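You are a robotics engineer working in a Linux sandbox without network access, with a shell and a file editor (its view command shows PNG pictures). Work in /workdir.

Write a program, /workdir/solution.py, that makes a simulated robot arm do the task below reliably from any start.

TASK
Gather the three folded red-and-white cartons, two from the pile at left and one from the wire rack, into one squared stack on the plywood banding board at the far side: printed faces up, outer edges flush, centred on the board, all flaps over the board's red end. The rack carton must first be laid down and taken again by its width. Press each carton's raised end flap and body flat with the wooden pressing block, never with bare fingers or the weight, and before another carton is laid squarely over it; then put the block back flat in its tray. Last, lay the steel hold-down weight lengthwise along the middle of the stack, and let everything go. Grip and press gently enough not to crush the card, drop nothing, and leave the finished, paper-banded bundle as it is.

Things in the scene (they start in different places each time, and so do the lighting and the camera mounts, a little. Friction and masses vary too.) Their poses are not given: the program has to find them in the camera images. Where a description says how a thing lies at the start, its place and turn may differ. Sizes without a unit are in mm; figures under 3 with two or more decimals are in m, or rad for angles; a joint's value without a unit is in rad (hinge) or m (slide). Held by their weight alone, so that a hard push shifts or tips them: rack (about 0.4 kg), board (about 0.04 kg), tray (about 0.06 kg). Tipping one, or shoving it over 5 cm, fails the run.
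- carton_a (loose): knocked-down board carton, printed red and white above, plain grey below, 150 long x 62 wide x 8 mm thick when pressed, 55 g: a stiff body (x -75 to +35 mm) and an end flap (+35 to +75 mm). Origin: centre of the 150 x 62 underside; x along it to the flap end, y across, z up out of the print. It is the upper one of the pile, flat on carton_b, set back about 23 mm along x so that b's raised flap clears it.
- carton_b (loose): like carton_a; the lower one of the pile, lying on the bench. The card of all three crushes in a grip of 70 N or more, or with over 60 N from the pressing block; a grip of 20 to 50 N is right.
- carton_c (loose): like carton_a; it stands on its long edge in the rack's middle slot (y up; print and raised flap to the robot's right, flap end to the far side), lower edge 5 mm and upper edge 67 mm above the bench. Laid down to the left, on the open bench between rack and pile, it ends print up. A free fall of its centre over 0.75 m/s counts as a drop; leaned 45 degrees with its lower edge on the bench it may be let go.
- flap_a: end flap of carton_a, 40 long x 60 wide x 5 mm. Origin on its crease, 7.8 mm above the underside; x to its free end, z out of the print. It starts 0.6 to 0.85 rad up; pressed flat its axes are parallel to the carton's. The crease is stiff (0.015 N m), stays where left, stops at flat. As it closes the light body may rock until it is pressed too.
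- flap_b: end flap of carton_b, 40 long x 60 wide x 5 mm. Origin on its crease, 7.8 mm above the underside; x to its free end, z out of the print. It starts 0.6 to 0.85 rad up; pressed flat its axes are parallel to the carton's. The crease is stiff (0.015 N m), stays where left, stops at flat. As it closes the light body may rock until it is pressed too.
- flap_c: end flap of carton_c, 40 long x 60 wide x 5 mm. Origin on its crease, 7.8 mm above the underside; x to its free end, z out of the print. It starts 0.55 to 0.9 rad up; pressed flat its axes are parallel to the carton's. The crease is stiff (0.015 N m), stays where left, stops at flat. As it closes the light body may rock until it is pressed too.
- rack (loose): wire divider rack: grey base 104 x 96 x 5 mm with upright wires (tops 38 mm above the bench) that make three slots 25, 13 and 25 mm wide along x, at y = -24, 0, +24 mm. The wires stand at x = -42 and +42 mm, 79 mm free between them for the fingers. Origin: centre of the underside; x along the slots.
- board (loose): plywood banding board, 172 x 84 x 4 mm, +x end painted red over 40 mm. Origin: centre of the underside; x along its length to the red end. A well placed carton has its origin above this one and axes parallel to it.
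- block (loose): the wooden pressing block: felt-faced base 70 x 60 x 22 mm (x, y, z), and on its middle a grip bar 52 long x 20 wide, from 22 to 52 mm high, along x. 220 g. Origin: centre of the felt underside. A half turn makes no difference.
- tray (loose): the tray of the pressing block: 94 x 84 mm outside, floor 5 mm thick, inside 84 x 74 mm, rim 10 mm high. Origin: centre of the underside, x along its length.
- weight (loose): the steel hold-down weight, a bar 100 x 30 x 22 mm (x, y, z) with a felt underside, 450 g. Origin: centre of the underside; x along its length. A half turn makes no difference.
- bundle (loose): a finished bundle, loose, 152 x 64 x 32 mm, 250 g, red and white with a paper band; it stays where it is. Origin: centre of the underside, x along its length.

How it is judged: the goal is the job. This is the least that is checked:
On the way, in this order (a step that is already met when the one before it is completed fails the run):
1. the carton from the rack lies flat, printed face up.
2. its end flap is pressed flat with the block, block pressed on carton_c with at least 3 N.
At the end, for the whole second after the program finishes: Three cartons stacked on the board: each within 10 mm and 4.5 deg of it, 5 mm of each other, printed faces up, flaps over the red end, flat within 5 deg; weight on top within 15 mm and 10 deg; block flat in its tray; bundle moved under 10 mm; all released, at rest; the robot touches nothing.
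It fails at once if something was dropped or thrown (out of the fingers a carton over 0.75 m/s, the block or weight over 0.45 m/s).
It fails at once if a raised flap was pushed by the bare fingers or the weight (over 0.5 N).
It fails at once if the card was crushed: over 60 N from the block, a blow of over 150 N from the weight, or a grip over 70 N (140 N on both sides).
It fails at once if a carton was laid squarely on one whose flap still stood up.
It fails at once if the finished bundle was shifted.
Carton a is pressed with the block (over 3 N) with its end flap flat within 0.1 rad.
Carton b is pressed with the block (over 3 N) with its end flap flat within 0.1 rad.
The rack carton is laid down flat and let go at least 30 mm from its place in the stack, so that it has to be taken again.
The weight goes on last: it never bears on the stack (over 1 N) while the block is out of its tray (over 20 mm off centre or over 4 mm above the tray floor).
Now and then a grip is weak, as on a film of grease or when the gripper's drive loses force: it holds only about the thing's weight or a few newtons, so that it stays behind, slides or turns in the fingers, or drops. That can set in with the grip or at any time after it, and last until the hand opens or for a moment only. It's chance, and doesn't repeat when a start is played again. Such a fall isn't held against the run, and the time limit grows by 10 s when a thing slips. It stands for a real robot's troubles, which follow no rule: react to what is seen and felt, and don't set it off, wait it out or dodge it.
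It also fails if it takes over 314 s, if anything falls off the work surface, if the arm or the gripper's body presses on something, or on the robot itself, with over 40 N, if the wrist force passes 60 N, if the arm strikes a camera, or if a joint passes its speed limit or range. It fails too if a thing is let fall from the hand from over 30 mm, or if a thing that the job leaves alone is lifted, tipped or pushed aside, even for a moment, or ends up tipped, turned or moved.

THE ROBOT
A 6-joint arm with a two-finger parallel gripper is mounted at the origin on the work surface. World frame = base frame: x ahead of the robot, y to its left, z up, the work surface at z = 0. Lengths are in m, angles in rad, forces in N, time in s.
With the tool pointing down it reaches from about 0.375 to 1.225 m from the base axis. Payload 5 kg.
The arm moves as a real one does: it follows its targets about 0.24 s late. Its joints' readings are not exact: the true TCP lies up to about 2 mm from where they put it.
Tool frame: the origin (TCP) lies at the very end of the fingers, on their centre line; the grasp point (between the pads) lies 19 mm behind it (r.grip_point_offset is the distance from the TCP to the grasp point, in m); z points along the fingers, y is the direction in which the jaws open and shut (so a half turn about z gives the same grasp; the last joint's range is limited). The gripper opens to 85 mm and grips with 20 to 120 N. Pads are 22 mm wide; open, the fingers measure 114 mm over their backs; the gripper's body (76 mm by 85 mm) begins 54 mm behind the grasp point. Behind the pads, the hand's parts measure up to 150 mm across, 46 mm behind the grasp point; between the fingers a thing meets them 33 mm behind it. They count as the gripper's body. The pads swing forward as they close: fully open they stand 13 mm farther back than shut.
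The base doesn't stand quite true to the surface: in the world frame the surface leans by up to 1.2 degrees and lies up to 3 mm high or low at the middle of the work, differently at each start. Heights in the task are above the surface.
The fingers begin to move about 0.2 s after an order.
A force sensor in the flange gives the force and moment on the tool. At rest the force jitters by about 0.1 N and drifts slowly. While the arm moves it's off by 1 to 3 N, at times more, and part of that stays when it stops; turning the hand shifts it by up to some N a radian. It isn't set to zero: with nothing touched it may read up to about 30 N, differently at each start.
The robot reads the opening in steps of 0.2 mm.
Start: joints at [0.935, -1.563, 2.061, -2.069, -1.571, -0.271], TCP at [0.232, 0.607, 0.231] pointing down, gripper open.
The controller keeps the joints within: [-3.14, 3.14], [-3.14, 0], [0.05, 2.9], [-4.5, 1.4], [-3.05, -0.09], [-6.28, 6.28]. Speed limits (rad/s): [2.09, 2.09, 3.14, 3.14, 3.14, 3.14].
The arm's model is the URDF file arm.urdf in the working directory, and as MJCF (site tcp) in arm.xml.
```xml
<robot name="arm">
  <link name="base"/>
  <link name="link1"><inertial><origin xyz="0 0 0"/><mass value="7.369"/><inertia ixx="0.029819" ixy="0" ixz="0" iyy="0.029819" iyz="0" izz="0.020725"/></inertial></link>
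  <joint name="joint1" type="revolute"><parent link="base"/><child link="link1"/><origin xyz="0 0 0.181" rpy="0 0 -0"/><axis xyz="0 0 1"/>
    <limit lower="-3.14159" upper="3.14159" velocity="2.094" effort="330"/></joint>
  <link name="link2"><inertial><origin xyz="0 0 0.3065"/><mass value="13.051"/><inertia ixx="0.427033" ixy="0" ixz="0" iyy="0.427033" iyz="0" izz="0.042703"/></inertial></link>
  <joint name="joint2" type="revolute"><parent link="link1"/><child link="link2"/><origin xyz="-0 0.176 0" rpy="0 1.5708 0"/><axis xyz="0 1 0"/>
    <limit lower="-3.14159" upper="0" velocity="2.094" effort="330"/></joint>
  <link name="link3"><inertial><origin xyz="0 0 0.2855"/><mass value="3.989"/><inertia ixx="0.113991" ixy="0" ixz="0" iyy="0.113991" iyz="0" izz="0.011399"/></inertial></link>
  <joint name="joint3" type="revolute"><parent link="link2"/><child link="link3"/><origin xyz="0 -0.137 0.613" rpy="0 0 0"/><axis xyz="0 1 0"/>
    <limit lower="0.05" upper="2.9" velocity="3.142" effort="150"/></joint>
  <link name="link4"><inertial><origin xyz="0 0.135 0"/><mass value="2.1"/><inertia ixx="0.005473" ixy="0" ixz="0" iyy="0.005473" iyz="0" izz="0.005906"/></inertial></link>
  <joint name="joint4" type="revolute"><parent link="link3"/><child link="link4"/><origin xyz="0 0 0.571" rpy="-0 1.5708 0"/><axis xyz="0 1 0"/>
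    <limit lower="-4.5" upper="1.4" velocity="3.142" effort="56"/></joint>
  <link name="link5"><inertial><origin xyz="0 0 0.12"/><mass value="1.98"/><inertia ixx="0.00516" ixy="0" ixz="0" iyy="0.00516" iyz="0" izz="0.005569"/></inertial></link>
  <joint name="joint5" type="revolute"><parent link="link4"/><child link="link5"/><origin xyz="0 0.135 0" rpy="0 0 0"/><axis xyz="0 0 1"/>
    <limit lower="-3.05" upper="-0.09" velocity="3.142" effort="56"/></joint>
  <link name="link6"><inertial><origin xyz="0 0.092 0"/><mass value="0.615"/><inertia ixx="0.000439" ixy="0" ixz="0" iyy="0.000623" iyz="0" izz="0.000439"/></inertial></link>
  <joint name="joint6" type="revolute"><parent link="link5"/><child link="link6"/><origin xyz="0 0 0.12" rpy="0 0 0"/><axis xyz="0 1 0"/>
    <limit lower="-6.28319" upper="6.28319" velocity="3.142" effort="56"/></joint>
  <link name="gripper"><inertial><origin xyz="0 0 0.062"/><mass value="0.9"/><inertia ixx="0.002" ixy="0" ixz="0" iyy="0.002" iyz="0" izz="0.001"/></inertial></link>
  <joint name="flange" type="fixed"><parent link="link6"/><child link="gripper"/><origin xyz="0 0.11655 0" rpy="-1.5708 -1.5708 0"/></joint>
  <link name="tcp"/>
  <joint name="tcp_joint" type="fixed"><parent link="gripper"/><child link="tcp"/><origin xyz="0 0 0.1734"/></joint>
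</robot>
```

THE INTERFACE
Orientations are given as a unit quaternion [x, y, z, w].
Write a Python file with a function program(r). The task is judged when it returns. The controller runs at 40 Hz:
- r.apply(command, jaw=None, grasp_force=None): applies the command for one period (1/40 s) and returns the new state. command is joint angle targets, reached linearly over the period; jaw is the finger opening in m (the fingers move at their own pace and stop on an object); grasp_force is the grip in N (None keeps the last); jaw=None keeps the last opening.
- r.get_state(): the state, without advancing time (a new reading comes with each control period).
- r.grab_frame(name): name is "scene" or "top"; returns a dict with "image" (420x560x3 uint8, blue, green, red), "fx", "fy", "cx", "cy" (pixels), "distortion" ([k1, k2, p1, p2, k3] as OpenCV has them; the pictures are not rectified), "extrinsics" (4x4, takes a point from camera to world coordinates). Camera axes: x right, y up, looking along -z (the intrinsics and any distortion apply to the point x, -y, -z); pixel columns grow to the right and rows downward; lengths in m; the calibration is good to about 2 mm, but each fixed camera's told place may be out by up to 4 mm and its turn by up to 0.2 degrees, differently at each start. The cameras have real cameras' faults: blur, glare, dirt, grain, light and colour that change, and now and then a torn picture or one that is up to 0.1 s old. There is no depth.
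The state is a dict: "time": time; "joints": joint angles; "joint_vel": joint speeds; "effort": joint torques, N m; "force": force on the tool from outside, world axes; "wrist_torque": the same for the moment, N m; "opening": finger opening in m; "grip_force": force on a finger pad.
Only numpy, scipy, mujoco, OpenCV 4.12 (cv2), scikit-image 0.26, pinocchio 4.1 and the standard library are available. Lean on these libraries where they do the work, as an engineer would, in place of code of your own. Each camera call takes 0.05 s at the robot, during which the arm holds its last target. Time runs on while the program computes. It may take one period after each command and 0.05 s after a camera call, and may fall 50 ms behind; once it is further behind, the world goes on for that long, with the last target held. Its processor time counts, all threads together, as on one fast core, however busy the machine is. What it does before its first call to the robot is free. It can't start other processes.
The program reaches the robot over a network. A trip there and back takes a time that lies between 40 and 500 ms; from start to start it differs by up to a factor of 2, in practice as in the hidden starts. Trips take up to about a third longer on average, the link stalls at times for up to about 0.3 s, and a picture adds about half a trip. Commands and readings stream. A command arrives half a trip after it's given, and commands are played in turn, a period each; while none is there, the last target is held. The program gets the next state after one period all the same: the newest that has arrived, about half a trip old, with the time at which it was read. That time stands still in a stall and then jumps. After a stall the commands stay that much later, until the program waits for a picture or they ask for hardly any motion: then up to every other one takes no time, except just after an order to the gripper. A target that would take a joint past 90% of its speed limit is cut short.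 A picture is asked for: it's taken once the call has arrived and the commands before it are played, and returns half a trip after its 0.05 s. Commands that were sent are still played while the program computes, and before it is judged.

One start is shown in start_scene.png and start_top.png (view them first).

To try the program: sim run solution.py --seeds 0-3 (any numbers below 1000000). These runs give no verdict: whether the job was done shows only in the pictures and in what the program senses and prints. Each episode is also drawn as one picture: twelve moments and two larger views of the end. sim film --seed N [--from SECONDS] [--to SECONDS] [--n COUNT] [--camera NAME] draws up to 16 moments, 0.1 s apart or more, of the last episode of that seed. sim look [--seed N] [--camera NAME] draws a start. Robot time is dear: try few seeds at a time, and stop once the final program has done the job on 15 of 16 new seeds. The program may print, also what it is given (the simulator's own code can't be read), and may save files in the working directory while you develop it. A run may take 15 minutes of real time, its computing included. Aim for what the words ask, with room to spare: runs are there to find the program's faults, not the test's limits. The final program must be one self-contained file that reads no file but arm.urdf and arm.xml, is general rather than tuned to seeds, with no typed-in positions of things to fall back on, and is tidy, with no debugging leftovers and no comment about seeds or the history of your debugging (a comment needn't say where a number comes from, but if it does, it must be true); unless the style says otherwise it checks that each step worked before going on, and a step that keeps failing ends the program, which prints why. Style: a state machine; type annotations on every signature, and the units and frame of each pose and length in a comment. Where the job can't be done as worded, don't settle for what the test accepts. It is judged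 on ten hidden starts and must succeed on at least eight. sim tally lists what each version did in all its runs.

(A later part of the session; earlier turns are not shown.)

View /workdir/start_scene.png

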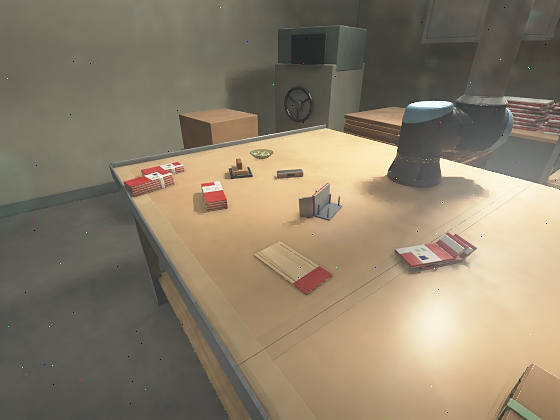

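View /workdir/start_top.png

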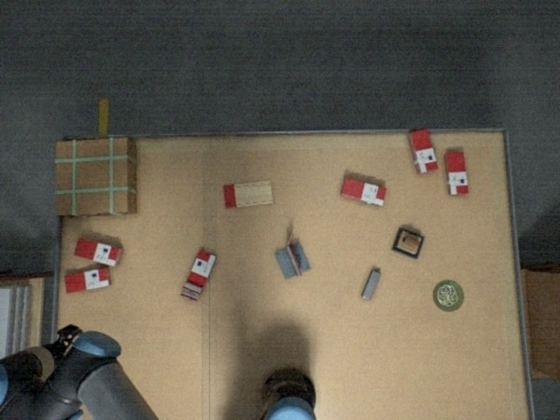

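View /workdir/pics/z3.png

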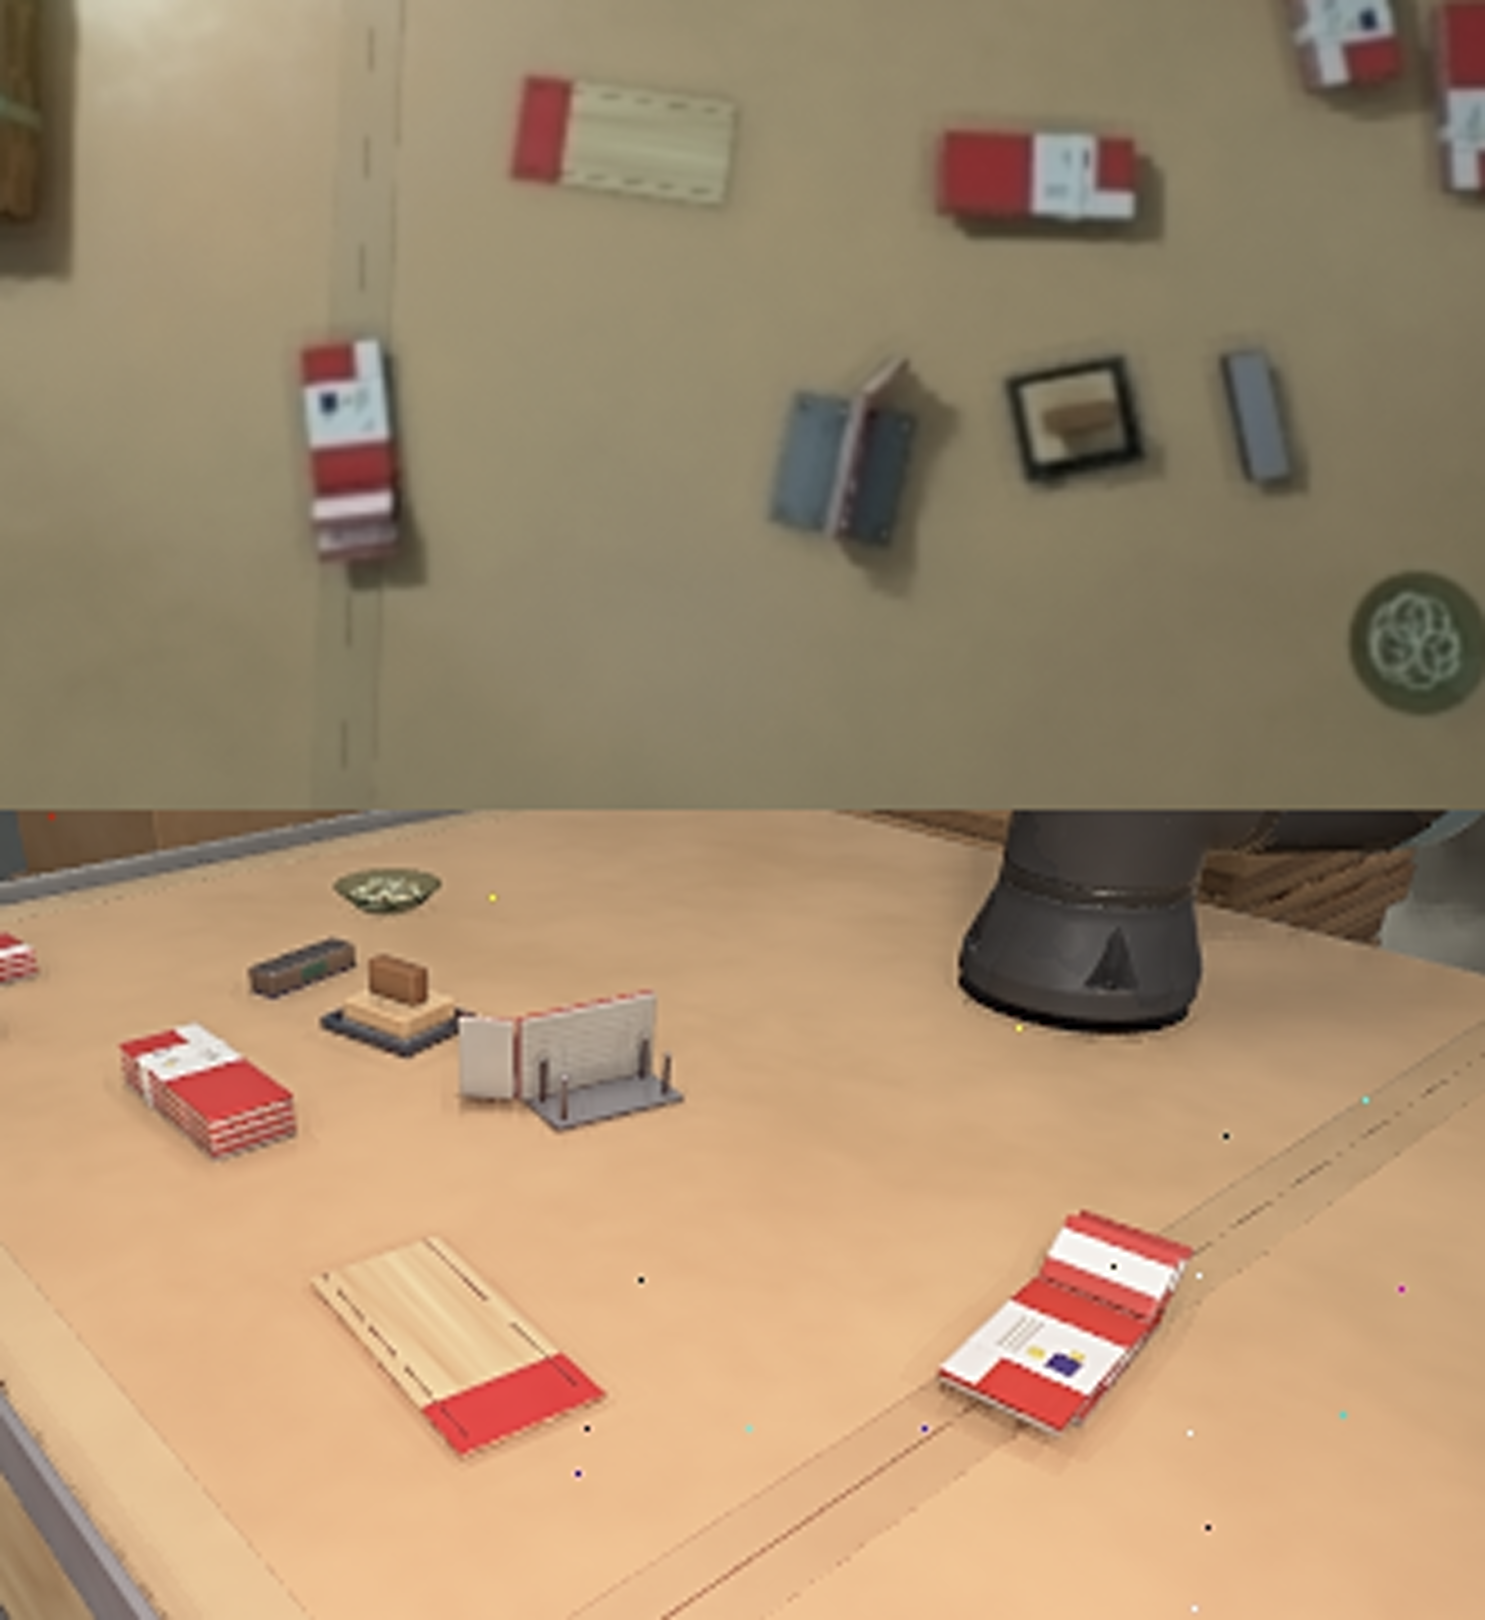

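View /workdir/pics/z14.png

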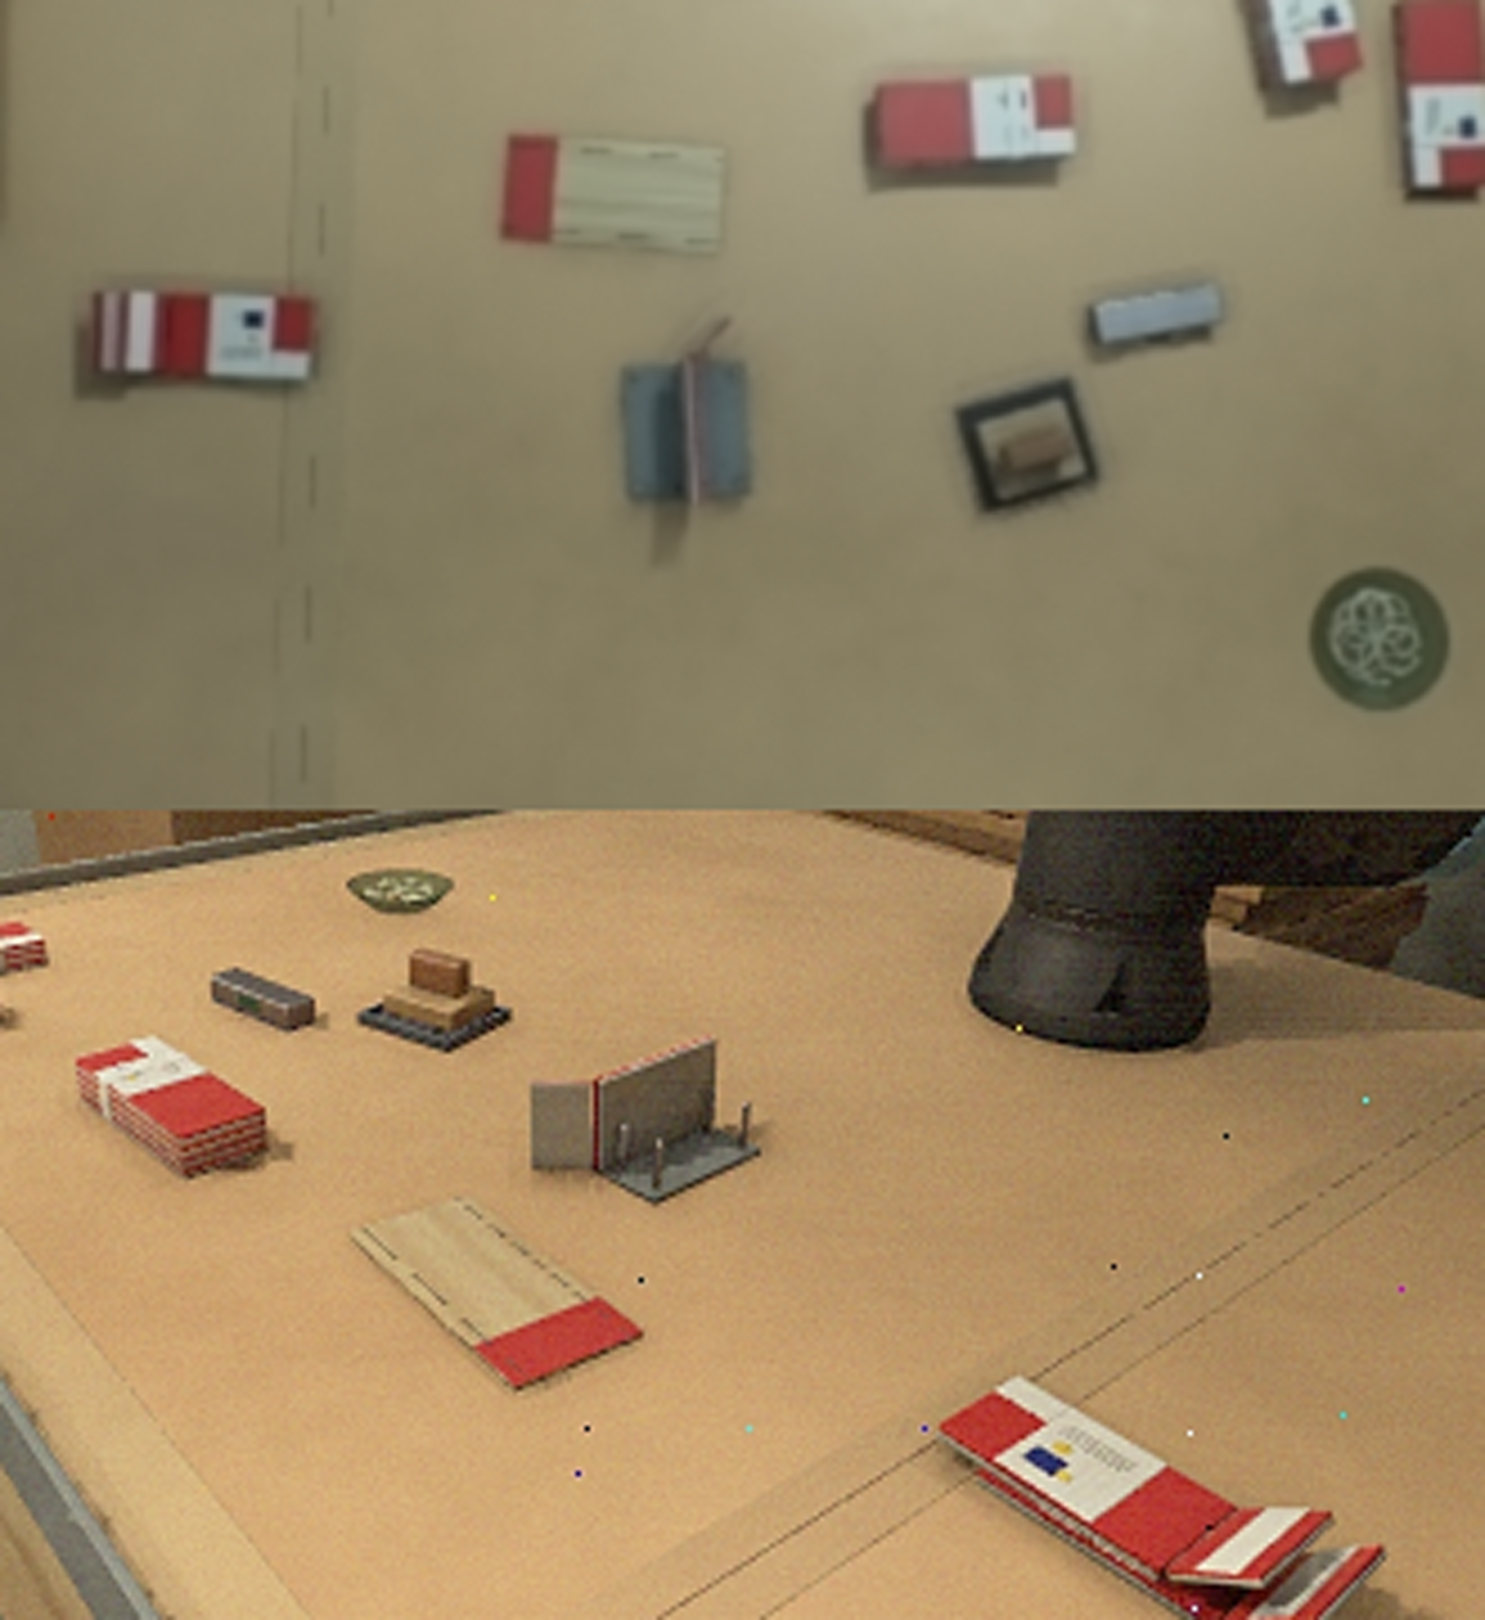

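```bash
cd /workdir; cat > dev/touch.py <<'E'
import numpy as np, mujoco, pickle
from scipy.spatial.transform import Rotation as Rot
m=mujoco.MjModel.from_xml_path('arm.xml'); d=mujoco.MjData(m)
def fk(q):
    d.qpos[:]=q; mujoco.mj_kinematics(m,d); return d.site_xpos[0].copy(), d.site_xmat[0].reshape(3,3).copy()
def ik(p,R,q):
    q=q.copy(); J=np.zeros((6,6))
    for i in range(20):
        a,B=fk(q); e=np.r_[p-a,Rot.from_matrix(R@B.T).as_rotvec()]
        if np.abs(e).max()<1e-6: break
        mujoco.mj_comPos(m,d); mujoco.mj_jacSite(m,d,J[:3],J[3:],0); q+=np.linalg.solve(J,e)
    return q
def program(r):
    q=r.get_state()['joints'].copy(); p,R=fk(q); print(p,R); L=[]
    def step(pp,jaw=None):
        nonlocal q,p
        p=pp; q=ik(p,R,q); s=r.apply(q,jaw); L.append([len(L)/40,s['time'],*p,*fk(s['joints'])[0],*s['force'],s['opening'],s['grip_force']]); return s
    def mv(t,T,jaw=None):
        a=p.copy(); n=int(T*40)
        for i in range(1,n+1):
            u=i/n; s=step(a+(t-a)*(10*u**3-15*u**4+6*u**5),jaw)
        return s
    mv(np.array([.42,.2,.15]),2,0.0)
    for jaw,v in ((0,.003),(.062,.003)):
        mv(np.array([.42,.2,.014-jaw*.09]),1.5,jaw); f0=mv(p,1.2)['force'][2]
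        while p[2]>-.02:
            s=step(p-[0,0,v/40])
            if s['force'][2]-f0>3: break
        mv(p,1.0); mv(p+[0,0,.02],.6)
    mv(p,1)
    np.save('/workdir/data/touch.npy',L)
E
sim run dev/touch.py --seeds 0; python -c "
import numpy as np; np.set_printoptions(suppress=True,linewidth=200,precision=2)
L=np.load('data/touch.npy'); L[:,2:8]*=1000; L[:,11]*=1000
print(len(L))
for l in L[::5]: print(l)"; python -c "import matplotlib; print('mpl')"
```

```text
seed 0: stopped at 8.51 s: the force at the wrist passed 60 N (8.51 s)
  peaks (forces smoothed over 0.04 s; joint_speed as a share of its limit): {'wrist_N': 61.02, 'joint_speed': 0.4}
  printed:
    [0.23190818 0.60724037 0.23134191] [[ 3.56753138e-01  9.34198691e-01  6.15046643e-05]
     [ 9.34198689e-01 -3.56753142e-01  7.20841552e-05]
     [ 8.92829057e-05  3.17413282e-05 -9.99999996e-01]]
seed 0 drawn, picture: /workdir/pics/film_47_0.png
1 run
Traceback (most recent call last):
  File "<string>", line 3, in <module>
    L=np.load('data/touch.npy'); L[:,2:8]*=1000; L[:,11]*=1000
FileNotFoundError: [Errno 2] No such file or directory: 'data/touch.npy'
Traceback (most recent call last):
  File "<string>", line 1, in <module>
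    import matplotlib; print('mpl')
    ^^^^^^^^^^^^^^^^^
ModuleNotFoundError: No module named 'matplotlib'
```

```bash
cd /workdir; python - <<'E'
s=open('dev/touch.py').read()
s=s.replace("s['grip_force']]); return s","s['grip_force']]); F.write(' '.join(map(str,L[-1]))+'\\n'); F.flush(); return s").replace("L=[]","L=[]; F=open('/workdir/data/touch.txt','w')")
s=s.replace("((0,.003),(.062,.003))","((.062,.0015),(0,.0015))").replace(".014-jaw*.09",".009-jaw*.09").replace(">3:",">2:")
open('dev/touch.py','w').write(s)
E
sim run dev/touch.py --seeds 0; python -c "
import numpy as np; np.set_printoptions(suppress=True,linewidth=200,precision=2)
L=np.loadtxt('data/touch.txt'); L[:,2:8]*=1000; L[:,11]*=1000
print(len(L))
for l in L[::6]: print(l[[0,1,2,4,5,7,8,9,10,11,12]])"
```

```text
seed 0: stopped at 16.11 s: the force at the wrist passed 60 N (16.11 s)
  peaks (forces smoothed over 0.04 s; joint_speed as a share of its limit): {'wrist_N': 60.1, 'joint_speed': 0.4}
  printed:
    [0.23190818 0.60724037 0.23134191] [[ 3.56753138e-01  9.34198691e-01  6.15046643e-05]
     [ 9.34198689e-01 -3.56753142e-01  7.20841552e-05]
     [ 8.92829057e-05  3.17413282e-05 -9.99999996e-01]]
seed 0 drawn, picture: /workdir/pics/film_48_0.png
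1 run
644
[  0.     0.   231.91 231.34 231.91 231.34   3.99   7.34 -12.27  85.35   0.  ]
[  0.15   0.   233.01 230.87 231.91 231.34   3.99   7.34 -12.27  85.35   0.  ]
[  0.3    0.16 238.14 228.65 231.91 231.35   3.77   7.47 -12.53  85.35   0.  ]
[  0.45   0.27 248.98 223.96 231.91 231.34   3.94   7.14 -12.32  85.35   0.  ]
[  0.6    0.42 265.77 216.7  232.06 231.3    3.68   7.51 -12.13  81.95   0.  ]
[  0.75   0.6  287.6  207.26 233.85 230.52   3.26   7.84 -12.54  57.88   0.  ]
[  0.9    0.72 312.78 196.37 237.   229.24   2.81   8.51 -12.46  39.95   0.  ]
[  1.05   0.9  339.13 184.97 248.37 224.58   2.76   8.31 -12.45  10.9    0.  ]
[  1.2    1.02 364.31 174.08 260.23 219.77   4.18   8.74 -12.48   0.     0.  ]
[  1.35   1.2  386.14 164.64 285.36 209.53   4.64   9.67 -12.89   0.     0.  ]
[  1.5    1.34 402.93 157.38 308.55 199.88   2.93   8.7  -14.09   0.     0.  ]
[  1.65   1.48 413.77 152.69 331.52 190.07   3.58   8.2  -12.13   0.     0.  ]
[  1.8    1.62 418.9  150.48 356.57 179.05   4.03   8.8  -10.95   0.     0.  ]
[  1.95   1.77 420.   150.   378.74 169.07   3.47   8.68 -12.79   0.     0.  ]
[  2.1    1.94 420.   149.25 398.14 160.28   5.38   7.21 -12.81   0.     0.  ]
[  2.25   2.11 420.   143.27 410.76 154.34   3.88   7.46 -12.55   0.     0.  ]
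[  2.4    2.24 420.   129.22 416.29 151.75   3.81   6.95 -12.17   0.     0.  ]
[  2.55   2.39 420.   107.63 418.9  150.46   3.64   7.35 -13.25   0.     0.  ]
[  2.7    2.54 420.    81.29 419.77 148.57   3.08   7.52 -11.91  19.52   0.  ]
[  2.85   2.71 420.    54.23 420.13 141.08   3.58   7.73 -12.    44.49   0.  ]
[  3.     2.84 420.    30.66 420.24 129.94   3.86   7.14 -11.54  61.74   0.  ]
[  3.15   2.99 420.    13.9  420.51 111.86   3.54   6.55 -11.63  61.97   0.  ]
[  3.3    3.11 420.     5.36 420.68  93.61   4.83   8.62 -11.86  61.97   0.  ]
[  3.45   3.27 420.     3.43 420.77  66.46   4.13   7.43 -11.2   61.97   0.  ]
[  3.6    3.4  420.     3.42 420.66  44.74   3.07   7.06 -11.69  61.97   0.  ]
[  3.75   3.61 420.     3.42 420.34  19.08   3.54   7.56 -14.04  61.97   0.  ]
[  3.9    3.76 420.     3.42 420.03   9.06   3.95   7.46 -12.31  61.97   0.  ]
[  4.05   3.88 420.     3.42 419.98   5.48   3.99   7.1  -12.2   61.97   0.  ]
[  4.2    4.05 420.     3.42 419.98   3.9    3.6    7.65 -12.15  61.97   0.  ]
[  4.35   4.19 420.     3.42 419.99   3.56   3.39   7.61 -11.92  61.97   0.  ]
[  4.5    4.35 420.     3.42 420.     3.46   3.79   7.54 -11.81  61.97   0.  ]
[  4.65   4.5  420.     3.42 420.     3.43   3.93   7.76 -11.84  61.97   0.  ]
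[  4.8    4.66 420.     3.23 420.     3.42   3.76   7.71 -11.79  61.97   0.  ]
[  4.95   4.79 420.     3.01 420.     3.42   3.69   7.56 -11.98  61.97   0.  ]
[  5.1    4.96 420.     2.78 420.     3.42   3.72   7.82 -12.02  61.97   0.  ]
[  5.25   5.1  420.     2.56 420.     3.37   3.7    7.62 -12.15  61.97   0.  ]
[  5.4    5.26 420.     2.33 420.     3.21   3.7    7.47 -11.79  61.97   0.  ]
[  5.55   5.41 420.     2.11 420.     3.02   3.61   7.85 -11.96  61.97   0.  ]
[  5.7    5.55 420.     1.88 420.     2.83   3.81   7.38 -11.48  61.97   0.  ]
[  5.85   5.71 420.     1.66 420.     2.57   3.92   7.27 -11.88  61.97   0.  ]
[  6.     5.83 420.     1.43 420.     2.37   3.76   7.55 -12.19  61.97   0.  ]
[  6.15   6.   420.     1.21 420.     2.11   4.29   7.58 -11.79  61.97   0.  ]
[  6.3    6.16 420.     0.98 420.     1.86   3.87   7.72 -12.1   61.97   0.  ]
[  6.45   6.28 420.     0.76 420.     1.68   3.43   7.63 -12.46  61.97   0.  ]
[  6.6    6.42 420.     0.53 420.     1.48   3.93   7.73 -12.38  61.97   0.  ]
[  6.75   6.62 420.     0.31 420.     1.19   3.88   7.98 -11.97  61.97   0.  ]
[  6.9    6.76 420.     0.08 420.     0.97   3.81   7.73 -11.85  61.97   0.  ]
[  7.05   6.9  420.    -0.14 420.     0.77   3.45   7.49 -11.6   61.97   0.  ]
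[  7.2    7.06 420.    -0.37 420.     0.52   3.75   7.78 -12.14  61.97   0.  ]
[  7.35   7.21 420.    -0.59 420.     0.29   3.45   7.78 -11.99  61.97   0.  ]
[  7.5    7.34 420.    -0.82 420.     0.11   3.9    7.53 -12.2   61.97   0.  ]
[  7.65   7.51 420.    -1.04 420.    -0.15   3.77   7.97 -12.33  61.97   0.  ]
[  7.8    7.64 420.    -1.27 420.    -0.34   4.2    7.89 -12.13  61.97   0.  ]
[  7.95   7.81 420.    -1.49 420.02  -0.57   3.16   7.4   -9.13  61.97   1.66]
[  8.1    7.94 420.    -1.49 420.08  -0.67  -2.01   6.32   3.82  61.97   7.98]
[  8.25   8.1  420.    -1.49 420.15  -0.77  -7.14   5.06  17.43  61.97  14.67]
[  8.4    8.26 420.    -1.49 420.21  -0.87 -12.29   3.15  30.33  61.97  21.15]
[  8.55   8.4  420.    -1.49 420.25  -0.91 -15.46   2.1   36.47  61.97  24.3 ]
[  8.7    8.56 420.    -1.49 420.26  -0.92 -16.1    2.26  38.82  61.97  25.31]
[  8.85   8.71 420.    -1.49 420.26  -0.92 -16.44   1.8   39.04  61.97  25.55]
[  9.     8.85 420.    -1.39 420.26  -0.92 -16.49   1.98  39.11  61.97  25.61]
[  9.15   9.01 420.     2.71 420.26  -0.92 -16.71   2.07  39.26  61.97  25.64]
[  9.3    9.15 420.    11.58 420.26  -0.92 -16.69   1.84  39.27  61.97  25.64]
[  9.45   9.25 420.    17.8  420.26  -0.92 -16.8    2.03  39.44  61.97  25.64]
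[  9.6    9.45 420.    18.5  420.02  -0.47   3.62   7.59 -12.44  61.97   0.09]
[  9.75   9.6  420.    18.32 419.95   3.33   4.31   6.92 -12.12  61.97   0.  ]
[  9.9    9.74 420.    17.68 420.03   9.79   3.53   7.42 -12.84  61.97   0.  ]
[ 10.05   9.91 420.    16.51 420.11  15.74   3.51   7.4  -12.43  61.97   0.  ]
[ 10.2   10.04 420.    14.93 420.07  17.58   3.28   7.45 -12.76  52.44   0.  ]
[ 10.35  10.21 420.    13.16 420.03  18.04   3.86   7.63 -12.94  27.47   0.  ]
[ 10.5   10.36 420.    11.49 420.02  17.57   3.91   7.03 -12.41   4.99   0.  ]
[ 10.65  10.51 420.    10.16 420.02  16.52   3.9    7.74 -12.27   0.     0.  ]
[ 10.8   10.62 420.     9.34 420.01  15.49   3.89   7.45 -11.96   0.     0.  ]
[ 10.95  10.8  420.     9.03 420.01  13.48   3.44   7.29 -11.95   0.     0.  ]
[ 11.1   10.93 420.     9.   420.    12.12   3.7    7.46 -12.35   0.     0.  ]
[ 11.25  11.1  420.     9.   420.    10.53   3.76   6.92 -12.31   0.     0.  ]
[ 11.4   11.25 420.     9.   419.99   9.63   3.54   7.28 -12.43   0.     0.  ]
[ 11.55  11.41 420.     9.   419.99   9.19   3.57   7.04 -12.42   0.     0.  ]
[ 11.7   11.56 420.     9.   419.99   9.05   3.35   7.25 -12.14   0.     0.  ]
[ 11.85  11.71 420.     9.   420.     9.02   3.32   7.51 -12.09   0.     0.  ]
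[ 12.    11.86 420.     9.   420.     9.     3.59   7.84 -11.99   0.     0.  ]
[ 12.15  11.99 420.     9.   420.     9.     3.65   7.65 -12.13   0.     0.  ]
[ 12.3   12.15 420.     8.93 420.     9.     3.54   7.48 -12.34   0.     0.  ]
[ 12.45  12.31 420.     8.7  420.     9.     3.28   7.45 -12.2    0.     0.  ]
[ 12.6   12.43 420.     8.48 420.     9.     3.73   7.73 -12.8    0.     0.  ]
[ 12.75  12.61 420.     8.25 420.     8.98   3.54   7.35 -12.28   0.     0.  ]
[ 12.9   12.74 420.     8.03 420.     8.89   3.66   7.4  -12.13   0.     0.  ]
[ 13.05  12.91 420.     7.8  420.     8.68   3.64   7.29 -12.35   0.     0.  ]
[ 13.2   13.06 420.     7.58 420.     8.45   3.83   7.34 -12.32   0.     0.  ]
[ 13.35  13.2  420.     7.35 420.     8.24   3.92   7.55 -11.85   0.     0.  ]
[ 13.5   13.36 420.     7.13 420.     8.01   3.54   7.49 -12.15   0.     0.  ]
[ 13.65  13.48 420.     6.9  420.     7.82   3.25   7.68 -12.12   0.     0.  ]
[ 13.8   13.61 420.     6.68 420.     7.65   3.66   7.61 -11.89   0.     0.  ]
[ 13.95  13.79 420.     6.45 420.     7.37   3.38   7.24 -12.17   0.     0.  ]
[ 14.1   13.95 420.     6.23 420.     7.15   3.15   7.63 -11.89   0.     0.  ]
[ 14.25  14.11 420.     6.   420.     6.91   3.43   7.68 -11.76   0.     0.  ]
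[ 14.4   14.22 420.     5.78 420.     6.73   3.58   7.91 -11.94   0.     0.  ]
[ 14.55  14.41 420.     5.55 420.     6.43   3.38   7.58 -11.8    0.     0.  ]
[ 14.7   14.53 420.     5.33 420.     6.25   3.95   7.43 -11.59   0.     0.  ]
[ 14.85  14.7  420.     5.1  420.     6.     3.7    7.16 -11.79   0.     0.  ]
[ 15.    14.83 420.     4.88 420.     5.82   3.24   7.28 -12.15   0.     0.  ]
[ 15.15  14.99 420.     4.65 420.     5.61   4.01   7.48 -12.01   0.     0.  ]
[ 15.3   15.16 420.     4.43 420.     5.34   3.43   7.41 -12.14   0.     0.  ]
[ 15.45  15.29 420.     4.2  420.     5.12   3.48   7.66 -11.97   0.     0.  ]
[ 15.6   15.43 420.     3.97 420.     4.9    3.23   7.29 -11.02   0.     0.49]
[ 15.75  15.61 420.     3.94 420.07   4.78  -3.89   5.41   3.66   0.     7.92]
[ 15.9   15.75 420.     3.94 420.13   4.71 -10.15   3.94  17.96   0.    15.16]
[ 16.05  15.91 420.     3.94 420.2    4.63 -17.81   3.09  33.26   0.    22.71]
```

```bash
cd /workdir; python - <<'E'
s=open('dev/touch.py').read()
i=s.index("    mv(np.array([.42,.2,.15])")
s=s[:i].replace("r.apply(q,jaw)","r.apply(q,jaw,20)")+'''    mv(np.array([.42,.2,.05]),2,0.085)
    for z,v in ((-.004,.03),(0.0,.03),(0.003,.04),(-.002,.08)):
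        mv(np.array([.42,.2,z]),.8,.085); f0=mv(p,.6)['force'][2]; j=.085
        while j>0.0:
            j-=v/40; s=step(p,max(j,0))
            if s['force'][2]-f0>3: break
        mv(p,.8); mv(p,.8,.085)
'''
open('dev/touch2.py','w').write(s)
E
sim run dev/touch2.py --seeds 0; python -c "
import numpy as np; np.set_printoptions(suppress=True,linewidth=200,precision=2)
L=np.loadtxt('data/touch.txt'); L[:,2:8]*=1000; L[:,11]*=1000
print(len(L))
for l in L[130::3]: print(l[[1,4,7,8,9,10,11,12]])"
```

```text
seed 0: ran (20.34 s)
  peaks (forces smoothed over 0.04 s; joint_speed as a share of its limit): {'wrist_N': 47.81, 'joint_speed': 0.4}
  printed:
    [0.23190818 0.60724037 0.23134191] [[ 3.56753138e-01  9.34198691e-01  6.15046643e-05]
     [ 9.34198689e-01 -3.56753142e-01  7.20841552e-05]
     [ 8.92829057e-05  3.17413282e-05 -9.99999996e-01]]
seed 0 drawn, picture: /workdir/pics/film_49_0.png
1 run
755
[  3.06  -4.     4.02   4.55   7.49 -12.22  84.9    0.  ]
[  3.17  -4.    -0.75   3.7    7.23 -12.68  84.9    0.  ]
[  3.22  -4.    -1.72   3.93   6.99 -11.76  84.9    0.  ]
[  3.33  -4.    -3.11   3.99   7.2  -11.97  84.9    0.  ]
[  3.37  -4.    -3.38   3.48   6.84 -11.71  84.9    0.  ]
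[  3.42  -4.    -3.63   3.67   7.24 -11.93  84.9    0.  ]
[  3.56  -4.    -3.88   3.33   7.48 -11.69  84.9    0.  ]
[  3.62  -4.    -3.93   3.31   7.65 -11.84  84.9    0.  ]
[  3.67  -4.    -3.95   3.54   7.49 -11.97  84.9    0.  ]
[  3.78  -4.    -3.98   3.32   7.1  -12.04  84.9    0.  ]
[  3.86  -4.    -3.99   3.37   7.4  -11.77  82.86   0.  ]
[  3.91  -4.    -4.     3.67   7.78 -12.22  81.49   0.  ]
[  3.99  -4.    -4.     3.57   7.88 -12.    78.77   0.  ]
[  4.08  -4.    -4.     3.35   7.59 -11.88  76.27   0.  ]
[ 4.16 -4.   -4.   -3.26  8.02 -1.45 74.    5.28]
[  4.22  -4.    -3.96 -12.99   6.95  23.71  73.32  17.67]
[  4.3   -4.    -3.87 -17.11   6.96  30.47  72.87  21.21]
[  4.37  -4.    -3.84 -17.22   7.08  30.03  72.87  21.19]
[  4.45  -4.    -3.83 -17.28   7.12  30.1   72.87  21.18]
[  4.52  -4.    -3.83 -17.51   6.95  29.9   72.87  21.19]
[  4.57  -4.    -3.83 -17.23   6.84  30.14  72.87  21.19]
[  4.68  -4.    -3.83 -17.67   6.81  30.55  72.87  21.18]
[  4.76  -4.    -3.83 -17.32   6.97  29.86  72.87  21.19]
[  4.82  -4.    -3.83 -17.32   7.04  30.01  72.87  21.19]
[  4.91  -4.    -3.83 -17.01   6.9   29.83  72.87  21.19]
[  4.98  -4.    -3.82 -17.29   7.17  29.87  72.87  21.19]
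[  5.05  -4.    -3.83 -17.65   6.93  30.3   72.87  21.19]
[  5.12  -4.    -3.83 -17.78   6.91  30.05  72.87  21.19]
[  5.21  -4.    -3.83 -17.32   6.98  29.95  72.87  21.2 ]
[  5.26  -4.    -3.82 -17.34   6.91  30.2   72.87  21.19]
[  5.33  -4.    -3.82 -17.17   6.94  30.12  72.87  21.19]
[  5.43  -4.    -3.82 -17.36   7.19  29.9   72.87  21.19]
[  5.51  -4.    -3.83 -17.38   6.95  30.27  72.87  21.19]
[  5.58  -4.    -3.82   4.07   7.24 -11.77  74.23   0.  ]
[  5.66  -4.    -3.91   3.96   7.51 -12.25  84.22   0.  ]
[  5.73  -4.    -3.97   3.82   7.35 -11.75  84.9    0.  ]
[  5.81  -3.99  -3.99   3.76   7.98 -12.48  84.9    0.  ]
[  5.84  -3.88  -3.99   4.01   7.28 -12.23  84.9    0.  ]
[  5.92  -3.59  -4.     3.9    7.63 -12.33  84.9    0.  ]
[  6.03  -3.1   -4.     3.77   7.49 -12.34  84.9    0.  ]
[  6.11  -2.46  -4.     3.6    7.27 -12.03  84.9    0.  ]
[  6.17  -1.77  -4.     3.66   7.49 -12.34  84.9    0.  ]
[  6.24  -1.1   -4.     3.41   8.   -12.49  84.9    0.  ]
[  6.31  -0.56  -3.99   3.45   7.49 -12.54  84.9    0.  ]
[  6.39  -0.2   -3.91   3.74   7.2  -12.23  84.9    0.  ]
[  6.44  -0.03  -3.81   3.53   7.67 -12.48  84.9    0.  ]
[  6.55   0.    -3.44   3.52   7.26 -12.4   84.9    0.  ]
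[  6.64   0.    -2.9    3.83   7.39 -12.14  84.9    0.  ]
[  6.7    0.    -2.47   4.     7.78 -12.36  84.9    0.  ]
[  6.78   0.    -1.82   3.31   7.78 -12.56  84.9    0.  ]
[  6.86   0.    -1.27   3.25   7.7  -12.73  84.9    0.  ]
[  6.92   0.    -0.85   3.4    8.17 -12.72  84.9    0.  ]
[  7.01   0.    -0.46   3.55   7.45 -12.54  84.9    0.  ]
[  7.08   0.    -0.25   3.85   7.62 -13.01  84.9    0.  ]
[  7.16   0.    -0.14   3.56   7.95 -12.52  84.9    0.  ]
[  7.23   0.    -0.07   3.66   7.9  -12.73  84.9    0.  ]
[  7.3    0.    -0.04   3.65   7.84 -12.83  84.9    0.  ]
[  7.37   0.    -0.02   3.51   7.99 -13.02  84.9    0.  ]
[  7.46   0.    -0.01   3.43   7.8  -12.64  84.9    0.  ]
[  7.53   0.    -0.01   3.56   7.78 -12.86  84.9    0.  ]
[  7.6    0.    -0.     3.51   7.6  -12.72  84.9    0.  ]
[  7.65   0.    -0.     3.69   7.57 -12.68  84.9    0.  ]
[  7.72   0.    -0.     3.41   7.55 -12.77  84.9    0.  ]
[  7.82   0.     0.     3.67   8.04 -12.91  83.31   0.  ]
[  7.89   0.    -0.     3.84   7.67 -12.91  81.04   0.  ]
[  7.97   0.     0.     3.6    7.67 -13.08  78.77   0.  ]
[  8.05   0.    -0.     3.86   8.07 -13.1   76.27   0.  ]
[  8.12   0.    -0.     3.65   7.8  -12.9   74.     0.  ]
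[  8.21   0.     0.     3.74   7.83 -12.61  71.73   0.  ]
[  8.28   0.     0.     3.6    7.74 -13.02  69.46   0.  ]
[  8.34   0.    -0.     3.59   7.98 -12.6   67.42   0.  ]
[  8.43   0.    -0.     3.87   7.69 -13.02  64.92   0.  ]
[  8.5    0.     0.     4.03   7.93 -12.88  62.88   0.  ]
[  8.58   0.    -0.     3.7    8.08 -12.86  60.38   0.  ]
[  8.66   0.    -0.01 -17.44   7.66  27.95  58.57  20.44]
[  8.73   0.     0.1  -18.16   7.97  29.74  57.88  21.13]
[  8.8    0.     0.12 -18.52   7.84  29.62  57.88  21.09]
[  8.88   0.     0.13 -18.72   7.67  29.22  57.88  21.09]
[  8.95   0.     0.14 -18.85   8.17  29.47  57.88  21.02]
[  9.03   0.     0.14 -18.43   7.98  29.49  57.88  21.  ]
[  9.11   0.     0.14 -18.73   7.84  29.4   57.88  20.99]
[  9.18   0.     0.14 -18.67   7.85  29.55  57.88  20.99]
[  9.21   0.     0.14 -18.81   7.76  29.26  57.88  20.99]
[  9.28   0.     0.14 -18.55   8.21  29.55  57.88  20.99]
[  9.36   0.     0.14 -18.75   8.13  29.17  57.88  20.99]
[  9.45   0.     0.13 -18.53   7.96  29.14  57.88  20.99]
[  9.55   0.     0.14 -18.6    7.99  29.47  57.88  20.99]
[  9.62   0.     0.14 -18.45   8.12  29.68  57.88  20.99]
[  9.7    0.     0.14 -18.67   7.81  29.52  57.88  20.99]
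[  9.77   0.     0.14 -18.97   8.    29.54  57.88  20.99]
[  9.86   0.     0.14 -19.05   7.95  29.13  57.88  20.99]
[  9.93   0.     0.14 -18.85   8.02  29.18  57.88  20.99]
[ 10.01   0.     0.14   4.8    5.52 -11.24  59.25   0.56]
[ 10.07   0.     0.11   3.71   7.68 -12.51  67.19   0.  ]
[ 10.16   0.     0.04   3.88   8.14 -12.52  79.68   0.  ]
[ 10.23   0.     0.02   3.77   7.87 -12.53  84.9    0.  ]
[ 10.31   0.02   0.01   3.75   7.66 -12.86  84.9    0.  ]
[ 10.36   0.15   0.     3.82   7.67 -12.42  84.9    0.  ]
[ 10.43   0.42   0.     4.11   7.75 -12.46  84.9    0.  ]
[ 10.53   0.83  -0.     3.95   7.99 -12.66  84.9    0.  ]
[ 10.6    1.32  -0.     4.18   8.01 -12.12  84.9    0.  ]
[ 10.64   1.85   0.     3.51   7.75 -12.7   84.9    0.  ]
[ 10.76   2.32   0.     3.65   7.6  -12.56  84.9    0.  ]
[ 10.82   2.69   0.04   3.71   7.61 -12.54  84.9    0.  ]
[ 10.88   2.91   0.09   3.83   7.91 -12.42  84.9    0.  ]
[ 10.97   2.99   0.3    3.73   8.02 -12.56  84.9    0.  ]
[ 11.05   3.     0.56   4.     7.88 -12.73  84.9    0.  ]
[ 11.13   3.     0.9    3.78   7.15 -12.99  84.9    0.  ]
[ 11.2    3.     1.27   3.61   7.76 -13.09  84.9    0.  ]
[ 11.26   3.     1.6    3.29   7.12 -12.93  84.9    0.  ]
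[ 11.32   3.     1.98   3.07   7.46 -13.19  84.9    0.  ]
[ 11.43   3.     2.48   3.62   7.92 -13.18  84.9    0.  ]
[ 11.51   3.     2.72   3.58   7.58 -13.38  84.9    0.  ]
[ 11.58   3.     2.84   3.64   7.49 -13.23  84.9    0.  ]
[ 11.62   3.     2.89   3.38   7.61 -12.74  84.9    0.  ]
[ 11.73   3.     2.96   3.87   7.65 -13.13  84.9    0.  ]
[ 11.8    3.     2.98   3.88   7.71 -12.82  84.9    0.  ]
[ 11.88   3.     2.99   3.44   7.55 -13.11  84.9    0.  ]
[ 11.94   3.     2.99   3.64   8.01 -13.04  84.9    0.  ]
[ 12.03   3.     3.     3.84   7.42 -13.13  84.9    0.  ]
[ 12.1    3.     3.     3.61   7.38 -13.31  84.9    0.  ]
[ 12.18   3.     3.     3.66   7.75 -13.02  84.9    0.  ]
[ 12.26   3.     3.     3.89   7.66 -13.12  83.31   0.  ]
[ 12.33   3.     3.     3.94   7.8  -12.85  80.13   0.  ]
[ 12.39   3.     3.     3.97   7.64 -13.13  77.63   0.  ]
[ 12.45   3.     3.     3.65   7.53 -13.    75.36   0.  ]
[ 12.55   3.     3.     3.79   7.55 -12.96  71.28   0.  ]
[ 12.63   3.     3.     3.57   7.74 -12.69  68.1    0.  ]
[ 12.69   3.     3.     3.6    7.58 -13.17  65.6    0.  ]
[ 12.78   3.     3.     3.64   7.64 -12.94  62.2    0.  ]
[ 12.86   3.     3.     3.66   7.62 -13.32  59.25   0.  ]
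[ 12.91   3.     3.     3.69   7.49 -13.14  57.2    0.  ]
[ 12.95   3.     3.     3.53   7.71 -13.28  55.39   0.  ]
[ 13.07   3.     3.     4.02   7.73 -13.09  50.62   0.  ]
[ 13.14   3.     3.     3.94   7.65 -12.97  47.67   0.  ]
[ 13.22   3.     3.     3.56   7.33 -12.99  44.49   0.  ]
[ 13.31   3.     2.98 -19.65   8.49  29.76  41.77  21.43]
[ 13.38   3.     3.06 -19.45   8.68  27.87  41.31  20.43]
[ 13.45   3.     3.08 -20.01   8.82  28.17  41.09  20.34]
[ 13.5    3.     3.08 -19.72   8.71  27.94  41.09  20.34]
[ 13.57   3.     3.08 -20.02   8.78  27.7   41.09  20.21]
[ 13.63   3.     3.08 -19.6    8.84  27.79  41.09  20.17]
[ 13.74   3.     3.08 -19.41   8.65  27.67  41.09  20.17]
[ 13.81   3.     3.08 -20.02   8.83  27.63  41.09  20.17]
[ 13.88   3.     3.09 -19.71   8.77  27.8   41.09  20.17]
[ 13.97   3.     3.09 -19.89   8.7   27.79  41.09  20.17]
[ 14.04   3.     3.09 -19.7    8.97  27.65  41.09  20.17]
[ 14.13   3.     3.08 -19.43   8.77  27.53  41.09  20.17]
[ 14.21   3.     3.09 -19.63   8.68  27.98  41.09  20.17]
[ 14.24   3.     3.09 -19.48   8.87  27.86  41.09  20.17]
[ 14.35   3.     3.09 -19.66   8.58  27.83  41.09  20.17]
[ 14.43   3.     3.09 -19.54   8.28  27.15  41.09  20.17]
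[ 14.48   3.     3.08 -19.72   8.77  27.58  41.09  20.17]
[ 14.57   3.     3.09 -19.56   8.72  27.88  41.09  20.17]
[ 14.65   3.     3.1    4.13   7.44 -12.63  44.72   0.  ]
[ 14.73   3.     3.07   3.68   7.69 -12.74  56.75   0.  ]
[ 14.8    3.     3.03   3.45   7.53 -13.01  66.51   0.  ]
[ 14.86   3.     3.01   3.42   7.58 -12.85  74.46   0.  ]
[ 14.96   2.92   3.     3.56   7.97 -12.85  84.9    0.  ]
[ 15.02   2.63   3.     3.24   7.61 -12.85  84.9    0.  ]
[ 15.11   2.1    3.     3.87   7.83 -13.26  84.9    0.  ]
[ 15.18   1.36   3.     3.44   7.9  -12.84  84.9    0.  ]
[ 15.25   0.5    3.     3.58   7.82 -12.59  84.9    0.  ]
[ 15.3   -0.36   3.     3.78   7.66 -12.97  84.9    0.  ]
[ 15.38  -1.1    2.99   3.33   7.58 -13.02  84.9    0.  ]
[ 15.47  -1.63   2.94   3.57   7.55 -13.1   84.9    0.  ]
[ 15.56  -1.92   2.82   3.41   7.15 -12.66  84.9    0.  ]
[ 15.64  -2.     2.51   4.11   7.4  -12.82  84.9    0.  ]
[ 15.7   -2.     2.17   3.88   7.75 -12.41  84.9    0.  ]
[ 15.78  -2.     1.57   3.95   7.88 -12.95  84.9    0.  ]
[ 15.82  -2.     1.19   3.8    7.59 -12.33  84.9    0.  ]
[ 15.93  -2.     0.04   3.98   8.13 -12.3   84.9    0.  ]
[ 16.    -2.    -0.57   3.88   7.89 -12.05  84.9    0.  ]
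[ 16.07  -2.    -1.12   3.73   7.75 -11.94  84.9    0.  ]
[ 16.16  -2.    -1.54   3.75   8.02 -12.36  84.9    0.  ]
[ 16.23  -2.    -1.75   3.82   7.91 -12.2   84.9    0.  ]
[ 16.31  -2.    -1.87   3.56   7.25 -11.98  84.9    0.  ]
[ 16.38  -2.    -1.93   3.4    7.66 -11.79  84.9    0.  ]
[ 16.4   -2.    -1.94   3.32   7.53 -12.13  84.9    0.  ]
[ 16.53  -2.    -1.98   3.3    7.64 -11.82  84.9    0.  ]
[ 16.61  -2.    -1.99   3.86   7.84 -12.38  84.9    0.  ]
[ 16.67  -2.    -1.99   3.68   7.75 -11.99  84.9    0.  ]
[ 16.76  -2.    -2.     3.58   7.96 -12.06  84.9    0.  ]
[ 16.79  -2.    -2.     3.51   7.45 -12.46  84.9    0.  ]
[ 16.88  -2.    -2.     3.78   8.   -12.25  83.76   0.  ]
[ 16.98  -2.    -2.     4.04   7.9  -11.76  75.59   0.  ]
[ 17.06  -2.    -2.     3.69   7.93 -11.89  69.46   0.  ]
[ 17.13  -2.    -1.96 -17.56   7.09  31.31  66.28  21.56]
[ 17.18  -2.    -1.89 -17.98   7.23  30.36  66.06  21.32]
[ 17.26  -2.    -1.86 -17.85   7.4   30.46  66.06  21.28]
[ 17.36  -2.    -1.84 -18.21   7.05  30.17  65.83  21.23]
[ 17.43  -2.    -1.84 -18.05   7.13  30.15  65.83  21.24]
[ 17.5   -2.    -1.84 -18.27   7.07  30.28  65.83  21.27]
[ 17.57  -2.    -1.84 -18.34   7.06  30.28  65.83  21.26]
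[ 17.66  -2.    -1.84 -18.1    7.32  30.2   65.83  21.26]
[ 17.73  -2.    -1.84 -18.34   7.39  29.95  65.83  21.26]
[ 17.78  -2.    -1.84 -18.     7.07  30.17  65.83  21.26]
[ 17.86  -2.    -1.84 -17.93   7.4   29.84  65.83  21.26]
[ 17.94  -2.    -1.84 -18.12   7.01  30.11  65.83  21.26]
[ 18.02  -2.    -1.84 -17.78   7.24  30.51  65.83  21.26]
[ 18.09  -2.    -1.84 -18.37   7.03  30.35  65.83  21.26]
[ 18.17  -2.    -1.84 -18.     7.49  30.24  65.83  21.27]
[ 18.26  -2.    -1.84 -17.98   7.11  30.35  65.83  21.26]
[ 18.33  -2.    -1.84 -17.88   6.94  30.05  65.83  21.26]
[ 18.4   -2.    -1.84 -17.81   7.17  30.05  65.83  21.27]
[ 18.48  -2.    -1.84   4.72   6.24 -11.43  67.42   0.11]
[ 18.56  -2.    -1.91   3.37   7.38 -12.11  78.31   0.  ]
[ 18.62  -2.    -1.96   3.57   7.4  -11.91  84.67   0.  ]
[ 18.68  -2.    -1.98   3.81   7.53 -12.11  84.9    0.  ]
```

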